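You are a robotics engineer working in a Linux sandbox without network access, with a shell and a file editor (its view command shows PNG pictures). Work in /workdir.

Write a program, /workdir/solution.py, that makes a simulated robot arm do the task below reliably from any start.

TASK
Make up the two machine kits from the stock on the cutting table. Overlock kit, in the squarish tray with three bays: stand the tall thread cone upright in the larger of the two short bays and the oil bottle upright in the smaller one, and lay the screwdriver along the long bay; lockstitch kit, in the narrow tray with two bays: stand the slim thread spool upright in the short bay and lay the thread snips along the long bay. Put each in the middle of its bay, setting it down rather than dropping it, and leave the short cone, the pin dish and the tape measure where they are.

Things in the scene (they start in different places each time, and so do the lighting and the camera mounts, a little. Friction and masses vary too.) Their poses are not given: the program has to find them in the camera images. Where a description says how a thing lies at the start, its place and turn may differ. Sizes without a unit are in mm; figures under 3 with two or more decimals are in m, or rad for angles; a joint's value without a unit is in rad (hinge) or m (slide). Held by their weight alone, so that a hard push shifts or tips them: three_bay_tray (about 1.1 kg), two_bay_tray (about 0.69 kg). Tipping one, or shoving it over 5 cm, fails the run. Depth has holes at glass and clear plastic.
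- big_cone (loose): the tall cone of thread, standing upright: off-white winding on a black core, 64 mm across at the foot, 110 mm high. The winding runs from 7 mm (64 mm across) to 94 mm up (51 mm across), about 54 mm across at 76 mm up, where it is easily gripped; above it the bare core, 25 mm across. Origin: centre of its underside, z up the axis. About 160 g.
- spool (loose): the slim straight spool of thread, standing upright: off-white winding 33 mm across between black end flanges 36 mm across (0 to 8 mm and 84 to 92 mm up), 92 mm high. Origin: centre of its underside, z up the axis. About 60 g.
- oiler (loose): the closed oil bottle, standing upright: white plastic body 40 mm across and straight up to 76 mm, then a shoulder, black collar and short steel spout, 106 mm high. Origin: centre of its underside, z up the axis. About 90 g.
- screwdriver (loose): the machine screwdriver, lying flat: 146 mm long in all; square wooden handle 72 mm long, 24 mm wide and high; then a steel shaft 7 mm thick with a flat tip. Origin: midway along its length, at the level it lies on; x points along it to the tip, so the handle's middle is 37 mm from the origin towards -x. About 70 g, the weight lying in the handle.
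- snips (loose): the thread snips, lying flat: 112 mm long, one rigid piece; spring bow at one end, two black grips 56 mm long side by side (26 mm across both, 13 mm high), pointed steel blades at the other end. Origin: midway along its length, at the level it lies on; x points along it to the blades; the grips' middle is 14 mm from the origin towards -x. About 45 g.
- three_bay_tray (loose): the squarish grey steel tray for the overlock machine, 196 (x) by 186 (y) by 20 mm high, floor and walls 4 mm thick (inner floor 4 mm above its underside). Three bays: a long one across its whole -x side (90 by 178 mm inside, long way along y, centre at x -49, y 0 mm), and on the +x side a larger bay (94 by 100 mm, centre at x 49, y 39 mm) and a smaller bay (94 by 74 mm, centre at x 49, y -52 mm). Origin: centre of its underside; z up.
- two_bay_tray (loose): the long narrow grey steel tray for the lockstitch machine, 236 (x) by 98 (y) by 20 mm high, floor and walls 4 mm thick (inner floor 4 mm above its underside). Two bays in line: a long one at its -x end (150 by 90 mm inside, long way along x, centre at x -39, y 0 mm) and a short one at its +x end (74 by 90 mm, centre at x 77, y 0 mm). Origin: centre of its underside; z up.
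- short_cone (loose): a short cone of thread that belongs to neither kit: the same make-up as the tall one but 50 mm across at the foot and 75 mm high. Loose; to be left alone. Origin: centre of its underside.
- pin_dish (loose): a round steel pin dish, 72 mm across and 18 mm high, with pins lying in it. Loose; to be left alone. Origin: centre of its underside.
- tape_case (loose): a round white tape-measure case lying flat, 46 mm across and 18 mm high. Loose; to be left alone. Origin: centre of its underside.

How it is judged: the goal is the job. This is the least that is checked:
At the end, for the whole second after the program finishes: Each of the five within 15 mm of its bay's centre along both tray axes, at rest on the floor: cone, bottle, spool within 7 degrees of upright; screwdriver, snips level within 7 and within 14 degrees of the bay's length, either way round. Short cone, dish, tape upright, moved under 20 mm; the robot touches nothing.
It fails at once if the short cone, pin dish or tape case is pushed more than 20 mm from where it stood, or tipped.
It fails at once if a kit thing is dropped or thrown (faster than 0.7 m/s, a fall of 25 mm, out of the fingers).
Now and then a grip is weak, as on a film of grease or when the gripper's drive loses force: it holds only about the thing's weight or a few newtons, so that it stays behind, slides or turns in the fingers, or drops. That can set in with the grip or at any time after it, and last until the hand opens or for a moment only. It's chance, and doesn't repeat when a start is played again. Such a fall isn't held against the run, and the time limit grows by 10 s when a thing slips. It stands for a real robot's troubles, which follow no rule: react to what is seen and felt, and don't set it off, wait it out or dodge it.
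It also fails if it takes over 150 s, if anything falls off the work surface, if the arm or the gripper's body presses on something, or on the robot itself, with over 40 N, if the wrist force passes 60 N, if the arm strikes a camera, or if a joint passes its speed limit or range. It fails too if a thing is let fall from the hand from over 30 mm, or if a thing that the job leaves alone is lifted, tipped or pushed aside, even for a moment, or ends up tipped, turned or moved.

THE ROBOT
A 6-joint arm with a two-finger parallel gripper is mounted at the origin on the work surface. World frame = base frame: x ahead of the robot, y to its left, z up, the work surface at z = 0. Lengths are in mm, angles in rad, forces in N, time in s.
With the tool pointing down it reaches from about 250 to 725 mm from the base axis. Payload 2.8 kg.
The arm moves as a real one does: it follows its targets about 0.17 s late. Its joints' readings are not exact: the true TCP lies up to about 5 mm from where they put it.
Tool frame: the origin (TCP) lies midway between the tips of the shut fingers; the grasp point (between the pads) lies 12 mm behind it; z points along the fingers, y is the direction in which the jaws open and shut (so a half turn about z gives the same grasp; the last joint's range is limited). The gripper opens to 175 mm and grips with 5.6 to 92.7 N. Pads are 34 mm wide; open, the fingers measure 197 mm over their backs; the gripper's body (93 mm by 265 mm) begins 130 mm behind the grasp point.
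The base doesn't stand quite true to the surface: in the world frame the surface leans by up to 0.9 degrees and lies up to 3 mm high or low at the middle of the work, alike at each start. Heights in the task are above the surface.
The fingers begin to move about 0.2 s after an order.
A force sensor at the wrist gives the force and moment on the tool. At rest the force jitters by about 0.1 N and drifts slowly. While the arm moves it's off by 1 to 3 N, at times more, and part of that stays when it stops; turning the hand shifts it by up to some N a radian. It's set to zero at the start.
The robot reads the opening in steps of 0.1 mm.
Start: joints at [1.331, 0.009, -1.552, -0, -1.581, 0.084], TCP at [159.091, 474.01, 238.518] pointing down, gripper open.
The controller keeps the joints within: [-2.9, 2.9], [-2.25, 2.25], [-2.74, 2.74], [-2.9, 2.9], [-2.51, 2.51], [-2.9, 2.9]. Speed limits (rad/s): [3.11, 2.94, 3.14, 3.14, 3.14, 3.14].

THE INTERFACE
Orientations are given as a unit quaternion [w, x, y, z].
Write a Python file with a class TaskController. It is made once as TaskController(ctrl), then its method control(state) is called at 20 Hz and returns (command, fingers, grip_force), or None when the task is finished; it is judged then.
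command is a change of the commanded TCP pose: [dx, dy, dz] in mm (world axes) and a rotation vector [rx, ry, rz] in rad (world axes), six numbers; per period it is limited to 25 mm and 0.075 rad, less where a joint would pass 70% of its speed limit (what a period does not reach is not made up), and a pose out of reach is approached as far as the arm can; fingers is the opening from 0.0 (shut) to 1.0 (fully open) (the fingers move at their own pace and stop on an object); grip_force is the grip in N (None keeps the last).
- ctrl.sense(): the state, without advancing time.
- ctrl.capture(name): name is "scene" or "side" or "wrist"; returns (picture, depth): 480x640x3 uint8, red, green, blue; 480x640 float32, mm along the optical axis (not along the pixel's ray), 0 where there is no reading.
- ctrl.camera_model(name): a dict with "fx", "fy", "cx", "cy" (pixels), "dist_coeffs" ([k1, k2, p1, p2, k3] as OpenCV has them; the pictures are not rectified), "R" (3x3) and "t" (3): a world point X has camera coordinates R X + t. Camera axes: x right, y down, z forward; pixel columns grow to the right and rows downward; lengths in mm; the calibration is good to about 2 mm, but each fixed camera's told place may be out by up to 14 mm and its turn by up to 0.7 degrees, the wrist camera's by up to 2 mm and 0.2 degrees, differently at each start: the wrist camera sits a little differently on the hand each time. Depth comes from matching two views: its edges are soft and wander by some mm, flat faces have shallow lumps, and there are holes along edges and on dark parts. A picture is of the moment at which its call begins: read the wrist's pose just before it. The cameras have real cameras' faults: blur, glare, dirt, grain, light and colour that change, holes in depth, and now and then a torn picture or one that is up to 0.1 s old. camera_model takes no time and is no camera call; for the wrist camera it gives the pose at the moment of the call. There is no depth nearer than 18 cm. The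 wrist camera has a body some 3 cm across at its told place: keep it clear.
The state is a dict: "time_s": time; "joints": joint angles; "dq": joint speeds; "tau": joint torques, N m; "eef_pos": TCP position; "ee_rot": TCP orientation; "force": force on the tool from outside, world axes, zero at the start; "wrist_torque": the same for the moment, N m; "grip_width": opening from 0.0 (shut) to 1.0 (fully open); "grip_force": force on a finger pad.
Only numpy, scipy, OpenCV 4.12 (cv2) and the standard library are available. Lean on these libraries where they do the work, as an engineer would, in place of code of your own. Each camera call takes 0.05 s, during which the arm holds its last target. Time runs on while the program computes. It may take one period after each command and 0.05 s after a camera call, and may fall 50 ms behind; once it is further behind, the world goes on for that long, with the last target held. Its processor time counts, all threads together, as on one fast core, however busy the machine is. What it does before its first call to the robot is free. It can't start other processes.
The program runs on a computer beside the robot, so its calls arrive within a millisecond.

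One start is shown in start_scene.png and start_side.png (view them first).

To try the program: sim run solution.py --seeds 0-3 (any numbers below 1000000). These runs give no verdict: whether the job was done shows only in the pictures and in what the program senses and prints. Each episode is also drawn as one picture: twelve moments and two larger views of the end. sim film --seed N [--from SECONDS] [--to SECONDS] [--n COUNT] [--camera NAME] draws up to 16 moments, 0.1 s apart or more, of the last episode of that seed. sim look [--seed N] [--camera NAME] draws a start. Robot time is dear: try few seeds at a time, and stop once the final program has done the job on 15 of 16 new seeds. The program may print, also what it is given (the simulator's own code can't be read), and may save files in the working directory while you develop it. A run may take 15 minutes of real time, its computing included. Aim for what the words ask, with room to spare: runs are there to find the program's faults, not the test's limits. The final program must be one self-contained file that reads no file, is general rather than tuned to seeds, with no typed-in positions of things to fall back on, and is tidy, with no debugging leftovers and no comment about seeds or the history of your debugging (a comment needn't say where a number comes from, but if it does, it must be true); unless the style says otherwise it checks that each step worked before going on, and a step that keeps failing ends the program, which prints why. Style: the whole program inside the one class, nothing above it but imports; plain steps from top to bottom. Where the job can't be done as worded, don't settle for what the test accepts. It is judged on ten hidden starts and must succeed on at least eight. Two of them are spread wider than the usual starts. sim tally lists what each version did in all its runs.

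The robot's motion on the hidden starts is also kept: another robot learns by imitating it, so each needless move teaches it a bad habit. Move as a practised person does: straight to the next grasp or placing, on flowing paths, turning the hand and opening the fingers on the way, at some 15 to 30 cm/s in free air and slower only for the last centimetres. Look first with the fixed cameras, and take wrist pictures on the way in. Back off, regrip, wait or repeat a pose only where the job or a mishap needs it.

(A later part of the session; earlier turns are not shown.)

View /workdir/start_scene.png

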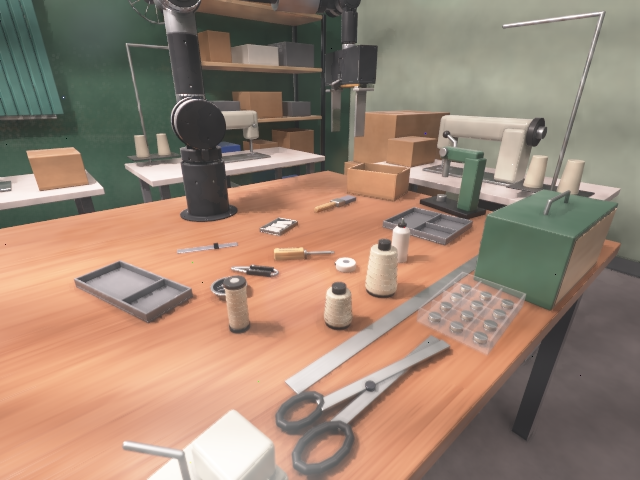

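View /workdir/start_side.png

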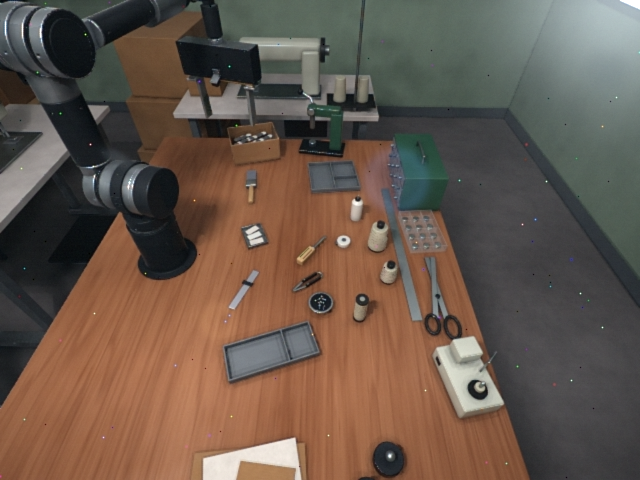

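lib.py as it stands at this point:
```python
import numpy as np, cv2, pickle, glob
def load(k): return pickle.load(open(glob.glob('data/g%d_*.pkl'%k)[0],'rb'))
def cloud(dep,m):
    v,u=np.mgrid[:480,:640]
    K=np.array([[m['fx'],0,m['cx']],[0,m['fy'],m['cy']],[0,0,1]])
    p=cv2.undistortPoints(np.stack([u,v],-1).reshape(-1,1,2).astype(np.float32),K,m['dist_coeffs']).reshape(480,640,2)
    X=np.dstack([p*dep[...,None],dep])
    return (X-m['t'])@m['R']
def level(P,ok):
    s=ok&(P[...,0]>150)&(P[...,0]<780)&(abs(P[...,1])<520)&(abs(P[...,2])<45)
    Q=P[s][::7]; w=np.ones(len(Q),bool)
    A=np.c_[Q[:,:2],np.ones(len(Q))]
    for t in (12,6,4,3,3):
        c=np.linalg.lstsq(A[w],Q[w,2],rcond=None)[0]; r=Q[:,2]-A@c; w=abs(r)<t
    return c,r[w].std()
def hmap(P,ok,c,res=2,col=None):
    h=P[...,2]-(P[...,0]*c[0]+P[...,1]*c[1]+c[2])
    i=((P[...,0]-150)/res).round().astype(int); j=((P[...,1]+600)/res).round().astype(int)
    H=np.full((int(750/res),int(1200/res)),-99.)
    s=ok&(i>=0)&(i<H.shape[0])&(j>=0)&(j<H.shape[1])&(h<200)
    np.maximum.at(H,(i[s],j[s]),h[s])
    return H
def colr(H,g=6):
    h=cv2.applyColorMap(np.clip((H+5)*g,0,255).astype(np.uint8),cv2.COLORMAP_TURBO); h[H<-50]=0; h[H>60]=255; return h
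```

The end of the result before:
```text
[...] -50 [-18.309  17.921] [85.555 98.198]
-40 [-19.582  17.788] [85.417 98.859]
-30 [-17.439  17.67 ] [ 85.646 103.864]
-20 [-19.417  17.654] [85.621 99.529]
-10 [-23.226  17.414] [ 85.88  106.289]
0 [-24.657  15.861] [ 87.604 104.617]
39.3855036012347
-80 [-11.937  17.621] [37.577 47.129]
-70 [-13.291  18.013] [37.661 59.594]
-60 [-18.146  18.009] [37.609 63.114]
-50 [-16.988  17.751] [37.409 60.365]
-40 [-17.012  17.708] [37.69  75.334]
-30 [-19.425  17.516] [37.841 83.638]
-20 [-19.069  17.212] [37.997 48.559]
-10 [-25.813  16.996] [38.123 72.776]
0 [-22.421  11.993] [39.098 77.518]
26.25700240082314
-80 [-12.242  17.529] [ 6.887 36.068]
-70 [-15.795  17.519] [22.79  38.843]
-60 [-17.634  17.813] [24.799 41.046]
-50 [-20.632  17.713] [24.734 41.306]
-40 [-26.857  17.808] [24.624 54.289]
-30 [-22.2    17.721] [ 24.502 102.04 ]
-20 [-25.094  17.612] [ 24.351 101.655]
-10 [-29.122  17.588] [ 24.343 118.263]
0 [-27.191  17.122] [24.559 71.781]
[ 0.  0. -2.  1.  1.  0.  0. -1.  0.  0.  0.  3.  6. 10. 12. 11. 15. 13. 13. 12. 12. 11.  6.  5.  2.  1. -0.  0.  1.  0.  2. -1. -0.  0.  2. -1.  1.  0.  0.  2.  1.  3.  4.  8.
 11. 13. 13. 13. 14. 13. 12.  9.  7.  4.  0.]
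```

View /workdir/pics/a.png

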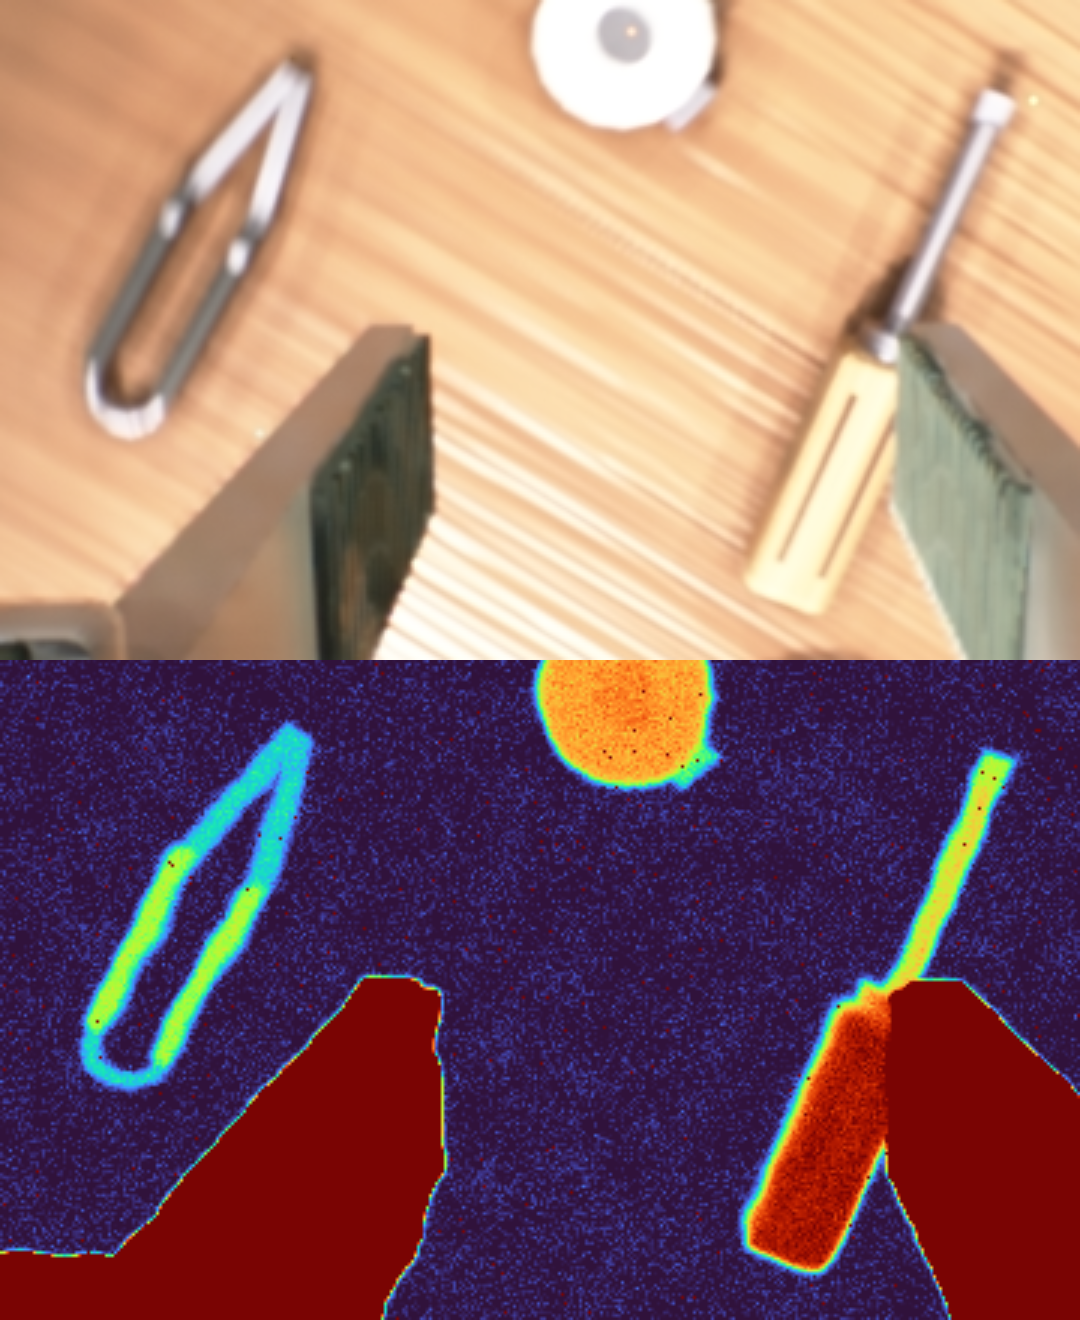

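```bash
cd /workdir; cat > prof.py <<'E'
from lib import *
from scipy import ndimage as ni
np.set_printoptions(precision=1,suppress=True,linewidth=200)
tiles=[]
for fi,idx in ((1,16),(2,20),(0,23),(2,23)):
    log,fr=pickle.load(open(sorted(glob.glob('ex/e*.pkl'))[fi],'rb'))
    n,m,st,im,dep=fr[idx]
    P=cloud(dep,m); c,_=level(P,dep>0); h=P[...,2]-P[...,:2]@c[:2]-c[2]
    lab,n=ni.label((h>6)&(h<125)&(dep>0))
    for k in range(1,n+1):
        s=lab==k
        if s.sum()<1500: continue
        Q=np.c_[P[s][:,:2],h[s]]; top=np.percentile(Q[:,2],99.5)
        ctr=Q[Q[:,2]>top-10,:2].mean(0); r=np.hypot(*(Q[:,:2]-ctr).T)
        if np.percentile(r,90)>45: continue
        t=np.zeros((480,200,3),np.uint8); t[::40]=60; t[:,::40]=60
        for a,b in zip(r,Q[:,2]):
            if a<49: t[int(479-min(b,119)*4),int(a*4)]=255
        tiles.append(t)
cv2.imwrite('pics/a.png',np.vstack([np.hstack((tiles+[tiles[0]*0]*20)[i:i+8]) for i in (0,8)]))
d=load(0);dep=d['side'][0][1];P=cloud(dep,d['side_m']);c,_=level(P,dep>0);H=hmap(P,dep>0,c,10)
h=P[...,2]-P[...,:2]@c[:2]-c[2]
for nm,(x0,x1,y0,y1) in dict(box=(770,1000,250,600),press=(380,650,520,750),wind=(720,1000,-600,-350),card=(50,330,520,750)).items():
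    s=(P[...,0]>x0)&(P[...,0]<x1)&(P[...,1]>y0)&(P[...,1]<y1)&(dep>0)&(h>30)&(h<235); print(nm,np.percentile(P[s],[1,99],axis=0),np.percentile(h[s],[50,90,99.9]))
E
python3 prof.py
```

View /workdir/pics/a.png

```text
box [[776.1 250.6  23.1]
 [935.5 544.6 156.8]] [145.4 151.2 171.9]
press [[426.5 624.3  24.8]
 [575.6 741.1 206.2]] [172.2 201.8 234.1]
wind [[ 798.4 -471.6   28.6]
 [ 912.4 -351.2   87.1]] [ 50.5  71.5 115.6]
card [[ 88.6 522.9  29. ]
 [305.1 720.   93.8]] [ 65.7  88.5 225.5]
```

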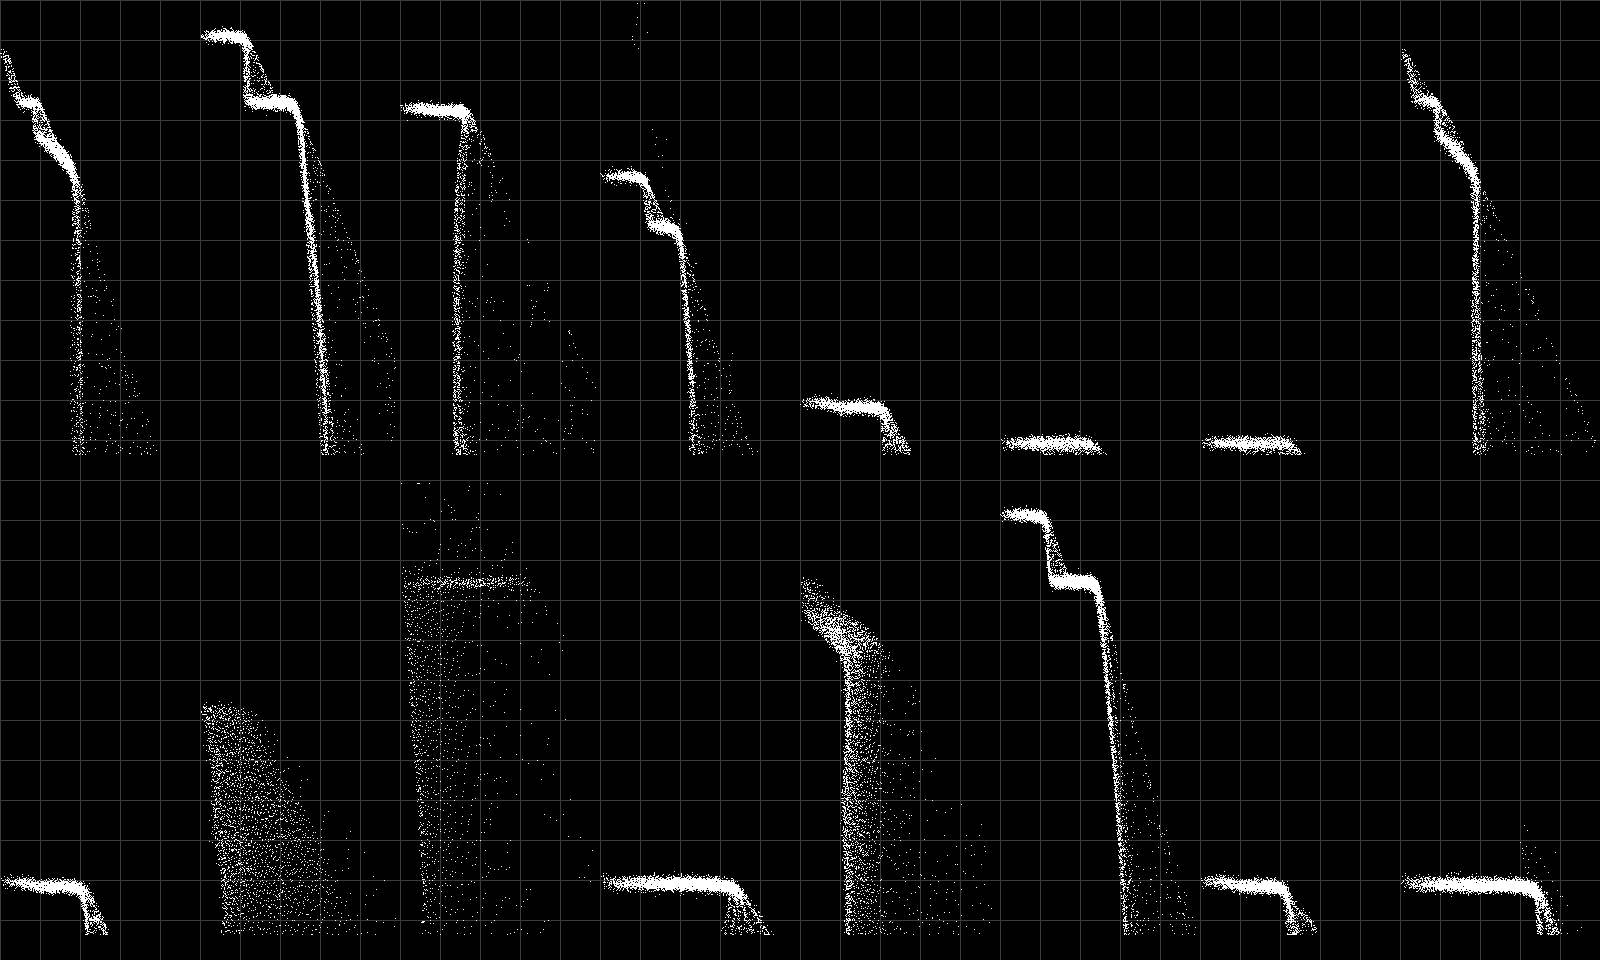

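```bash
cd /workdir; cat > p1.py <<'E'
from lib import *
import time
from scipy.spatial.transform import Rotation as Ro
np.set_printoptions(precision=2,suppress=True,linewidth=200)
def rod(a,b,w,h): return ('bar',a,b,w,0,h)
def walls(hx,hy,*inner):
    c=[(-hx,-hy),(hx,-hy),(hx,hy),(-hx,hy)]
    return [('bar',a,b,4,0,20) for a,b in list(zip(c,c[1:]+c[:1]))+list(inner)]
SH={'cone':[('round',0,94,32.5,25.5),('round',94,110,12.5,12.5)],
'spool':[('round',0,8,18,18),('round',8,84,16.5,16.5),('round',84,92,18,18)],
'oiler':[('round',0,76,20,20),('round',76,86,20,9.5),('round',86,94,9.5,9.5),('round',94,106,3,2)],
'short':[('round',0,63,25.5,20),('round',63,75,11,11)],
'dish':[('round',0,18,36,36)],'tape':[('round',0,18,23,23)],
'driver':[('bar',(-73,0),(-1,0),24,0,24),('bar',(-1,0),(73,0),7,8.5,15.5)],
'snips':[('bar',(-42,s*10),(14,s*10),6,0,13) for s in(1,-1)]+[('bar',(14,s*10),(56,s*1),6,0,7) for s in(1,-1)]+[('bar',(-42,s*11),(-55,s*4),4,0,7) for s in(1,-1)],
'three':walls(96,91,((-1,-91),(-1,91)),((-1,-13),(96,-13))),
'two':walls(116,47,((38,-47),(38,47)))}
def sdf(parts,P):
    x,y,z=P.T; D=np.full(len(P),99.)
    for k,a,b,*r in parts:
        if k=='round': e=[np.hypot(x,y)-np.interp(z,(a,b),r),np.maximum(a-z,z-b)]
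        else:
            a,b=np.array(a,float),np.array(b,float);L=np.linalg.norm(b-a);u=(b-a)/L;q=P[:,:2]-(a+b)/2
            e=[abs(q@u)-L/2,abs(q@[-u[1],u[0]])-r[0]/2,np.maximum(r[1]-z,z-r[2])]
        e=np.array(e); D=np.minimum(D,np.linalg.norm(np.maximum(e,0),axis=0)+np.minimum(e.max(0),0))
    return D
G=np.mgrid[-130:131:2,-130:131:2,0:115:2].reshape(3,-1).T+0.
S={n:G[sdf(p,G)<=0.5] for n,p in SH.items()}
C=4
def templ(n,yaw):
    P=Ro.from_euler('z',yaw).apply(S[n]); r=int(np.hypot(*S[n][:,:2].T).max()/C)+5
    T=np.zeros((2*r+1,2*r+1),np.float32); ij=np.round(P[:,:2]/C).astype(int)+r
    np.maximum.at(T,(ij[:,0],ij[:,1]),P[:,2])
    M=cv2.dilate((T>0).astype(np.uint8),cv2.getStructuringElement(cv2.MORPH_ELLIPSE,(7,7))).astype(np.float32)
    return cv2.GaussianBlur(T,(0,0),.8),M
TT={n:[(y,)+templ(n,y) for y in (np.arange(0,6.28,np.pi/(36 if n in('three','two') else 12)) if SH[n][0][0]=='bar' else [0])] for n in SH}
def grid(d,n):
    deps=np.array([x[1] for x in d[n]]); cnt=(deps>0).sum(0); dep=deps.sum(0)/np.maximum(cnt,1)
    P=cloud(dep,d[n+'_m']); ok=dep>0; c,_=level(P,ok); h=P[...,2]-P[...,:2]@c[:2]-c[2]
    k=np.ones((3,3),np.uint8); df=dep.astype(np.float32)
    jump=cv2.dilate(df,k)-cv2.erode(np.where(ok,df,9999).astype(np.float32),k)
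    ok&=(jump<45)&(h<225)&(h>-10)
    i=np.round((P[...,0]-150)/C).astype(int); j=np.round((P[...,1]+600)/C).astype(int)
    H=np.full((175,300),-99,np.float32); s=ok&(i>=0)&(i<175)&(j>=0)&(j<300)
    np.maximum.at(H,(i[s],j[s]),h[s]); return H
def search(H,n):
    W=(H>-50).astype(np.float32); top=S[n][:,2].max(); Hc=np.clip(H,0,top+15)*W
    best=np.full(H.shape,9.,np.float32); by=np.zeros(H.shape)
    for y,T,M in TT[n]:
        f=lambda a,k: cv2.filter2D(a,-1,k,borderType=cv2.BORDER_CONSTANT)
        tt=f(W,M*T*T); prior=.06*(T*T).sum()
        s=(f(Hc*Hc,M)-2*f(Hc,M*T)+tt+prior)/(tt+prior)
        b=s<best; best[b]=s[b]; by[b]=y
    out=[]
    for _ in range(2):
        i,j=np.unravel_index(best.argmin(),best.shape); out.append((round(float(best[i,j]),2),int(150+i*C),int(j*C-600),int(np.degrees(by[i,j]))))
        best[max(i-12,0):i+12,max(j-12,0):j+12]=9
    return out
if __name__=='__main__':
  for k in range(12):
    d=load(k); Hs=[grid(d,n) for n in('side','scene')]
    print(k)
    for n in SH:
        t=time.time(); print('  ',n.ljust(7),search(Hs[0],n),'|',search(Hs[1],n),round(time.time()-t,2))
E
python3 p1.py
```

```text
0
   cone    [(0.12, 594, -144, 0), (0.25, 826, -340, 0)] | [(0.1, 598, -152, 0), (0.18, 830, -348, 0)] 0.02
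   spool   [(0.15, 686, -16, 0), (0.19, 666, 60, 0)] | [(0.18, 582, 32, 0), (0.18, 690, -24, 0)] 0.02
   oiler   [(0.15, 686, -12, 0), (0.21, 670, 60, 0)] | [(0.14, 690, -20, 0), (0.19, 582, 32, 0)] 0.02
   short   [(0.15, 686, -12, 0), (0.3, 642, -564, 0)] | [(0.12, 690, -20, 0), (0.27, 578, 36, 0)] 0.01
   dish    [(0.12, 486, -84, 0), (0.28, 822, 132, 0)] | [(0.36, 826, 124, 0), (0.38, 278, 84, 0)] 0.02
   tape    [(0.13, 554, -28, 0), (0.3, 818, 152, 0)] | [(0.13, 558, -32, 0), (0.32, 826, 104, 0)] 0.01
   driver  [(0.24, 442, 60, 194), (0.27, 514, 80, 14)] | [(0.23, 522, 72, 14), (0.27, 458, 56, 194)] 0.4
   snips   [(0.28, 402, 152, 270), (0.44, 770, -168, 90)] | [(0.38, 766, 48, 270), (0.44, 770, -44, 90)] 0.37
   three   [(0.44, 502, 408, 339), (0.63, 522, 460, 339)] | [(0.48, 510, 400, 160), (0.62, 422, 432, 339)] 0.9
   two     [(0.38, 614, -360, 10), (0.56, 538, -372, 190)] | [(0.64, 154, 92, 180), (0.65, 798, -12, 270)] 1.0
1
   cone    [(0.11, 626, -176, 0), (0.25, 830, -352, 0)] | [(0.11, 630, -172, 0), (0.22, 846, -340, 0)] 0.02
   spool   [(0.16, 694, -112, 0), (0.18, 622, 44, 0)] | [(0.14, 702, -112, 0), (0.16, 626, 44, 0)] 0.02
   oiler   [(0.14, 694, -112, 0), (0.18, 622, 48, 0)] | [(0.11, 702, -112, 0), (0.17, 626, 48, 0)] 0.01
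   short   [(0.13, 698, -112, 0), (0.28, 622, -184, 0)] | [(0.11, 698, -108, 0), (0.2, 822, -404, 0)] 0.01
   dish    [(0.1, 478, -8, 0), (0.29, 594, 112, 0)] | [(0.12, 478, -12, 0), (0.41, 494, 376, 0)] 0.01
   tape    [(0.14, 582, 108, 0), (0.31, 826, 144, 0)] | [(0.3, 566, -96, 0), (0.36, 398, 200, 0)] 0.01
   driver  [(0.14, 506, -92, 180), (0.2, 578, -92, 0)] | [(0.26, 514, -92, 180), (0.32, 218, 432, 105)] 0.4
   snips   [(0.32, 402, 192, 270), (0.47, 766, 88, 90)] | [(0.41, 762, 324, 270), (0.43, 778, -172, 270)] 0.37
   three   [(0.42, 418, -320, 20), (0.61, 402, -272, 20)] | [(0.63, 594, 580, 180), (0.68, 526, 536, 265)] 0.92
   two     [(0.52, 586, 388, 355), (0.59, 542, 556, 90)] | [(0.56, 550, 556, 90), (0.63, 158, 88, 180)] 1.04
2
   cone    [(0.12, 662, -112, 0), (0.31, 842, -336, 0)] | [(0.1, 646, -116, 0), (0.15, 834, -340, 0)] 0.02
   spool   [(0.12, 606, 80, 0), (0.15, 702, 184, 0)] | [(0.15, 554, -56, 0), (0.15, 690, 176, 0)] 0.02
   oiler   [(0.14, 702, 184, 0), (0.15, 606, 80, 0)] | [(0.13, 690, 176, 0), (0.16, 554, -56, 0)] 0.02
   short   [(0.16, 706, 184, 0), (0.27, 658, -120, 0)] | [(0.15, 690, 176, 0), (0.22, 826, -408, 0)] 0.02
   dish    [(0.13, 374, -100, 0), (0.34, 382, -568, 0)] | [(0.16, 358, -112, 0), (0.34, 822, 136, 0)] 0.02
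   tape    [(0.12, 618, 4, 0), (0.35, 222, 452, 0)] | [(0.14, 602, 0, 0), (0.29, 822, 116, 0)] 0.02
   driver  [(0.18, 466, -4, 270), (0.22, 466, 64, 90)] | [(0.33, 842, -84, 90), (0.37, 222, 428, 90)] 0.43
   snips   [(0.3, 462, 168, 149), (0.45, 790, -148, 270)] | [(0.33, 442, 164, 149), (0.41, 766, -56, 90)] 0.38
   three   [(0.49, 478, 344, 345), (0.62, 490, 392, 165)] | [(0.51, 466, 340, 345), (0.66, 374, 364, 345)] 0.94
   two     [(0.47, 534, -296, 339), (0.55, 530, 356, 255)] | [(0.47, 338, -592, 10), (0.6, 386, -584, 10)] 1.01
3
   cone    [(0.1, 578, -220, 0), (0.27, 834, -340, 0)] | [(0.12, 570, -216, 0), (0.16, 838, -336, 0)] 0.02
   spool   [(0.13, 566, -72, 0), (0.15, 678, 84, 0)] | [(0.16, 670, 88, 0), (0.17, 558, -72, 0)] 0.02
   oiler   [(0.14, 678, 88, 0), (0.16, 566, -72, 0)] | [(0.13, 670, 88, 0), (0.15, 558, -72, 0)] 0.02
   short   [(0.16, 678, 88, 0), (0.3, 566, -72, 0)] | [(0.12, 670, 88, 0), (0.16, 830, -404, 0)] 0.02
   dish    [(0.14, 494, -116, 0), (0.34, 426, -564, 0)] | [(0.14, 482, -116, 0), (0.33, 822, 136, 0)] 0.02
   tape    [(0.14, 606, 36, 0), (0.33, 826, 196, 0)] | [(0.13, 594, 36, 0), (0.31, 826, 112, 0)] 0.02
   driver  [(0.19, 518, 152, 344), (0.28, 446, 172, 165)] | [(0.22, 510, 152, 344), (0.25, 446, 180, 149)] 0.42
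   snips   [(0.21, 478, 40, 74), (0.44, 782, -160, 90)] | [(0.41, 770, -168, 270), (0.41, 758, 172, 270)] 0.39
   three   [(0.51, 362, -336, 5), (0.66, 354, -260, 5)] | [(0.67, 846, 112, 275), (0.7, 846, 20, 280)] 0.93
   two     [(0.54, 586, 368, 345), (0.58, 150, -336, 180)] | [(0.54, 342, -596, 190), (0.64, 578, 368, 345)] 1.04
4
   cone    [(0.18, 642, 256, 0), (0.25, 826, -344, 0)] | [(0.14, 642, 260, 0), (0.16, 830, -344, 0)] 0.02
   spool   [(0.13, 658, -240, 0), (0.17, 670, 72, 0)] | [(0.15, 670, 72, 0), (0.16, 666, -240, 0)] 0.02
   oiler   [(0.12, 658, -240, 0), (0.15, 690, -8, 0)] | [(0.12, 690, -8, 0), (0.14, 662, -236, 0)] 0.02
   short   [(0.15, 690, -8, 0), (0.26, 658, -240, 0)] | [(0.11, 690, -8, 0), (0.25, 662, -236, 0)] 0.02
   dish    [(0.1, 422, -120, 0), (0.29, 826, 84, 0)] | [(0.14, 422, -124, 0), (0.22, 586, 48, 0)] 0.02
   tape    [(0.15, 582, 36, 0), (0.29, 822, 108, 0)] | [(0.13, 582, 36, 0), (0.34, 822, 112, 0)] 0.02
   driver  [(0.2, 554, -68, 14), (0.29, 482, -76, 180)] | [(0.16, 554, -64, 14), (0.28, 602, 84, 74)] 0.43
   snips   [(0.49, 758, 68, 90), (0.51, 766, -176, 270)] | [(0.43, 766, -32, 90), (0.43, 770, -164, 270)] 0.39
   three   [(0.56, 418, 320, 339), (0.61, 482, -448, 75)] | [(0.61, 418, 316, 345), (0.64, 846, 16, 275)] 0.92
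   two     [(0.46, 470, -396, 345), (0.59, 470, 328, 255)] | [(0.64, 150, 92, 180), (0.65, 798, 36, 90)] 1.0
5
   cone    [(0.13, 658, 88, 0), (0.24, 826, -340, 0)] | [(0.11, 666, 84, 0), (0.2, 834, -340, 0)] 0.02
   spool   [(0.16, 582, -44, 0), (0.16, 694, -48, 0)] | [(0.15, 590, -44, 0), (0.16, 702, -48, 0)] 0.02
   oiler   [(0.13, 582, -44, 0), (0.18, 694, -44, 0)] | [(0.14, 590, -44, 0), (0.14, 702, -48, 0)] 0.02
   short   [(0.12, 582, -40, 0), (0.3, 646, -564, 0)] | [(0.14, 590, -48, 0), (0.25, 826, -408, 0)] 0.02
   dish    [(0.1, 426, -112, 0), (0.29, 822, 176, 0)] | [(0.13, 430, -120, 0), (0.2, 550, 28, 0)] 0.02
   tape    [(0.14, 562, 32, 0), (0.3, 826, 108, 0)] | [(0.13, 566, 32, 0), (0.34, 826, 108, 0)] 0.01
   driver  [(0.2, 530, -88, 119), (0.25, 566, -148, 299)] | [(0.16, 534, -92, 119), (0.25, 562, 8, 239)] 0.41
   snips   [(0.33, 462, 228, 180), (0.43, 758, 80, 270)] | [(0.42, 774, -80, 90), (0.43, 766, 148, 270)] 0.38
   three   [(0.4, 510, -316, 350), (0.65, 498, -392, 350)] | [(0.69, 846, 104, 275), (0.7, 542, 288, 249)] 0.92
   two     [(0.54, 578, 328, 339), (0.57, 562, -300, 260)] | [(0.56, 582, 324, 339), (0.61, 438, 376, 339)] 1.02
6
   cone    [(0.13, 598, -132, 0), (0.25, 826, -360, 0)] | [(0.1, 610, -116, 0), (0.21, 642, 44, 0)] 0.02
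   spool   [(0.13, 630, 164, 0), (0.13, 662, -44, 0)] | [(0.15, 674, -32, 0), (0.17, 654, 48, 0)] 0.02
   oiler   [(0.12, 662, -44, 0), (0.15, 630, 164, 0)] | [(0.12, 674, -28, 0), (0.14, 650, 48, 0)] 0.02
   short   [(0.12, 662, -40, 0), (0.28, 646, -576, 0)] | [(0.12, 674, -28, 0), (0.18, 834, -412, 0)] 0.02
   dish    [(0.11, 450, -116, 0), (0.32, 826, 160, 0)] | [(0.12, 458, -104, 0), (0.25, 590, 80, 0)] 0.02
   tape    [(0.15, 562, 68, 0), (0.29, 822, 184, 0)] | [(0.18, 582, 80, 0), (0.36, 522, 276, 0)] 0.02
   driver  [(0.26, 534, 128, 239), (0.27, 566, 184, 59)] | [(0.23, 562, 96, 135), (0.29, 602, 40, 299)] 0.42
   snips   [(0.26, 510, -64, 285), (0.47, 774, -20, 254)] | [(0.43, 518, 128, 59), (0.44, 786, -160, 90)] 0.38
   three   [(0.52, 510, 344, 10), (0.65, 498, 420, 190)] | [(0.51, 522, 356, 10), (0.61, 514, 404, 10)] 0.92
   two     [(0.44, 418, -280, 355), (0.61, 150, 80, 180)] | [(0.47, 350, -600, 190), (0.53, 466, 396, 100)] 0.98
7
   cone    [(0.12, 626, -28, 0), (0.22, 634, 76, 0)] | [(0.1, 630, -28, 0), (0.14, 838, -332, 0)] 0.02
   spool   [(0.13, 626, 72, 0), (0.13, 658, -156, 0)] | [(0.16, 662, -156, 0), (0.17, 630, 72, 0)] 0.01
   oiler   [(0.11, 626, 72, 0), (0.13, 658, -156, 0)] | [(0.13, 662, -156, 0), (0.18, 630, 72, 0)] 0.01
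   short   [(0.13, 662, -152, 0), (0.17, 626, 72, 0)] | [(0.13, 658, -156, 0), (0.2, 814, -396, 0)] 0.02
   dish    [(0.14, 422, 160, 0), (0.28, 822, 136, 0)] | [(0.17, 430, 160, 0), (0.39, 554, -84, 0)] 0.02
   tape    [(0.13, 550, -80, 0), (0.28, 822, 116, 0)] | [(0.13, 550, -80, 0), (0.35, 846, -120, 0)] 0.01
   driver  [(0.22, 474, -68, 254), (0.24, 494, 0, 74)] | [(0.22, 502, -8, 59), (0.23, 470, -68, 239)] 0.41
   snips   [(0.29, 530, 112, 135), (0.46, 750, 228, 285)] | [(0.41, 762, 108, 254), (0.43, 766, -108, 270)] 0.38
   three   [(0.39, 410, -280, 350), (0.61, 418, -232, 350)] | [(0.59, 382, 396, 280), (0.66, 846, 72, 275)] 0.91
   two     [(0.51, 410, 352, 14), (0.58, 366, -248, 260)] | [(0.55, 414, 356, 14), (0.62, 798, 4, 270)] 0.99
8
   cone    [(0.11, 590, -60, 0), (0.26, 834, -336, 0)] | [(0.11, 586, -68, 0), (0.21, 834, -340, 0)] 0.02
   spool   [(0.13, 598, 48, 0), (0.15, 726, -60, 0)] | [(0.14, 726, -64, 0), (0.15, 598, 40, 0)] 0.02
   oiler   [(0.13, 602, 48, 0), (0.15, 730, -56, 0)] | [(0.11, 726, -64, 0), (0.18, 594, 40, 0)] 0.02
   short   [(0.15, 730, -56, 0), (0.19, 602, 44, 0)] | [(0.1, 726, -64, 0), (0.3, 594, 44, 0)] 0.02
   dish    [(0.12, 466, -68, 0), (0.33, 362, -576, 0)] | [(0.13, 458, -84, 0), (0.35, 490, 196, 0)] 0.02
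   tape    [(0.16, 506, 0, 0), (0.31, 826, 200, 0)] | [(0.32, 458, 80, 0), (0.33, 826, 112, 0)] 0.02
   driver  [(0.21, 530, 204, 0), (0.29, 462, 204, 180)] | [(0.2, 526, 196, 0), (0.25, 454, 196, 180)] 0.42
   snips   [(0.3, 478, 96, 45), (0.46, 766, 236, 90)] | [(0.45, 778, -156, 270), (0.45, 770, 36, 90)] 0.38
   three   [(0.46, 542, 368, 355), (0.64, 546, 416, 355)] | [(0.54, 534, 360, 355), (0.63, 538, 412, 355)] 0.9
   two     [(0.54, 518, -212, 355), (0.59, 594, 388, 265)] | [(0.58, 474, 572, 90), (0.63, 498, 492, 265)] 0.99
9
   cone    [(0.11, 610, -156, 0), (0.27, 834, -344, 0)] | [(0.1, 602, -160, 0), (0.14, 842, -344, 0)] 0.02
   spool   [(0.14, 682, -108, 0), (0.15, 698, -32, 0)] | [(0.13, 674, -116, 0), (0.15, 686, -40, 0)] 0.02
   oiler   [(0.14, 618, 148, 0), (0.15, 698, -36, 0)] | [(0.14, 606, 140, 0), (0.14, 674, -112, 0)] 0.02
   short   [(0.16, 618, 148, 0), (0.27, 698, -36, 0)] | [(0.14, 606, 140, 0), (0.27, 670, -112, 0)] 0.02
   dish    [(0.1, 442, -76, 0), (0.34, 826, 172, 0)] | [(0.18, 422, -84, 0), (0.32, 822, 84, 0)] 0.02
   tape    [(0.14, 530, -108, 0), (0.31, 822, 196, 0)] | [(0.31, 822, 104, 0), (0.34, 818, 152, 0)] 0.02
   driver  [(0.27, 430, 56, 239), (0.27, 458, 128, 74)] | [(0.22, 418, 52, 239), (0.28, 450, 108, 59)] 0.4
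   snips   [(0.27, 566, 100, 299), (0.45, 774, -80, 285)] | [(0.36, 550, 100, 299), (0.43, 762, 76, 254)] 0.38
   three   [(0.42, 526, 340, 339), (0.61, 546, 396, 339)] | [(0.57, 514, 336, 339), (0.64, 846, 8, 275)] 0.91
   two     [(0.39, 418, -248, 345), (0.57, 578, 348, 249)] | [(0.51, 406, -252, 345), (0.62, 258, -216, 345)] 1.0
10
   cone    [(0.11, 582, -80, 0), (0.26, 826, -332, 0)] | [(0.1, 582, -88, 0), (0.13, 830, -340, 0)] 0.02
   spool   [(0.13, 702, 28, 0), (0.16, 650, 160, 0)] | [(0.15, 706, 20, 0), (0.17, 654, 152, 0)] 0.01
   oiler   [(0.14, 650, 160, 0), (0.15, 702, 32, 0)] | [(0.14, 654, 156, 0), (0.16, 702, 24, 0)] 0.01
   short   [(0.13, 650, 164, 0), (0.28, 702, 32, 0)] | [(0.13, 650, 156, 0), (0.28, 702, 24, 0)] 0.02
   dish    [(0.12, 394, 28, 0), (0.29, 822, 100, 0)] | [(0.24, 390, 20, 0), (0.37, 254, 84, 0)] 0.02
   tape    [(0.14, 678, -72, 0), (0.31, 822, 120, 0)] | [(0.13, 674, -76, 0), (0.35, 210, 388, 0)] 0.01
   driver  [(0.17, 474, -92, 105), (0.24, 490, -156, 285)] | [(0.17, 470, -96, 105), (0.25, 490, -168, 285)] 0.41
   snips   [(0.43, 494, 116, 194), (0.48, 754, 100, 90)] | [(0.41, 758, 108, 90), (0.46, 754, 188, 105)] 0.38
   three   [(0.42, 582, -360, 10), (0.6, 574, -312, 10)] | [(0.65, 842, 144, 180), (0.68, 842, 72, 180)] 0.88
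   two     [(0.53, 434, 276, 14), (0.57, 626, -328, 280)] | [(0.58, 434, 272, 14), (0.64, 798, 40, 90)] 0.98
11
   cone    [(0.13, 658, 116, 0), (0.24, 826, -328, 0)] | [(0.12, 670, 104, 0), (0.17, 834, -336, 0)] 0.02
   spool   [(0.12, 670, -176, 0), (0.14, 658, 232, 0)] | [(0.14, 678, -184, 0), (0.19, 650, -8, 0)] 0.02
   oiler   [(0.12, 670, -176, 0), (0.14, 642, 0, 0)] | [(0.14, 650, -8, 0), (0.16, 678, -184, 0)] 0.02
   short   [(0.13, 642, 0, 0), (0.23, 670, -172, 0)] | [(0.12, 650, -8, 0), (0.28, 674, -184, 0)] 0.02
   dish    [(0.1, 438, -132, 0), (0.3, 826, 148, 0)] | [(0.14, 442, -144, 0), (0.38, 422, 416, 0)] 0.02
   tape    [(0.14, 562, 68, 0), (0.29, 826, 124, 0)] | [(0.37, 522, 472, 0), (0.38, 818, 96, 0)] 0.02
   driver  [(0.2, 442, 144, 74), (0.25, 426, 76, 254)] | [(0.28, 454, 136, 74), (0.28, 230, 448, 90)] 0.42
   snips   [(0.34, 534, -52, 330), (0.47, 766, -24, 285)] | [(0.4, 510, -44, 149), (0.43, 770, -4, 270)] 0.4
   three   [(0.5, 410, 428, 345), (0.61, 490, -436, 105)] | [(0.53, 422, 420, 345), (0.67, 414, -560, 285)] 0.95
   two     [(0.38, 454, -396, 14), (0.58, 466, 440, 255)] | [(0.58, 382, 456, 75), (0.61, 410, 552, 255)] 1.03
```

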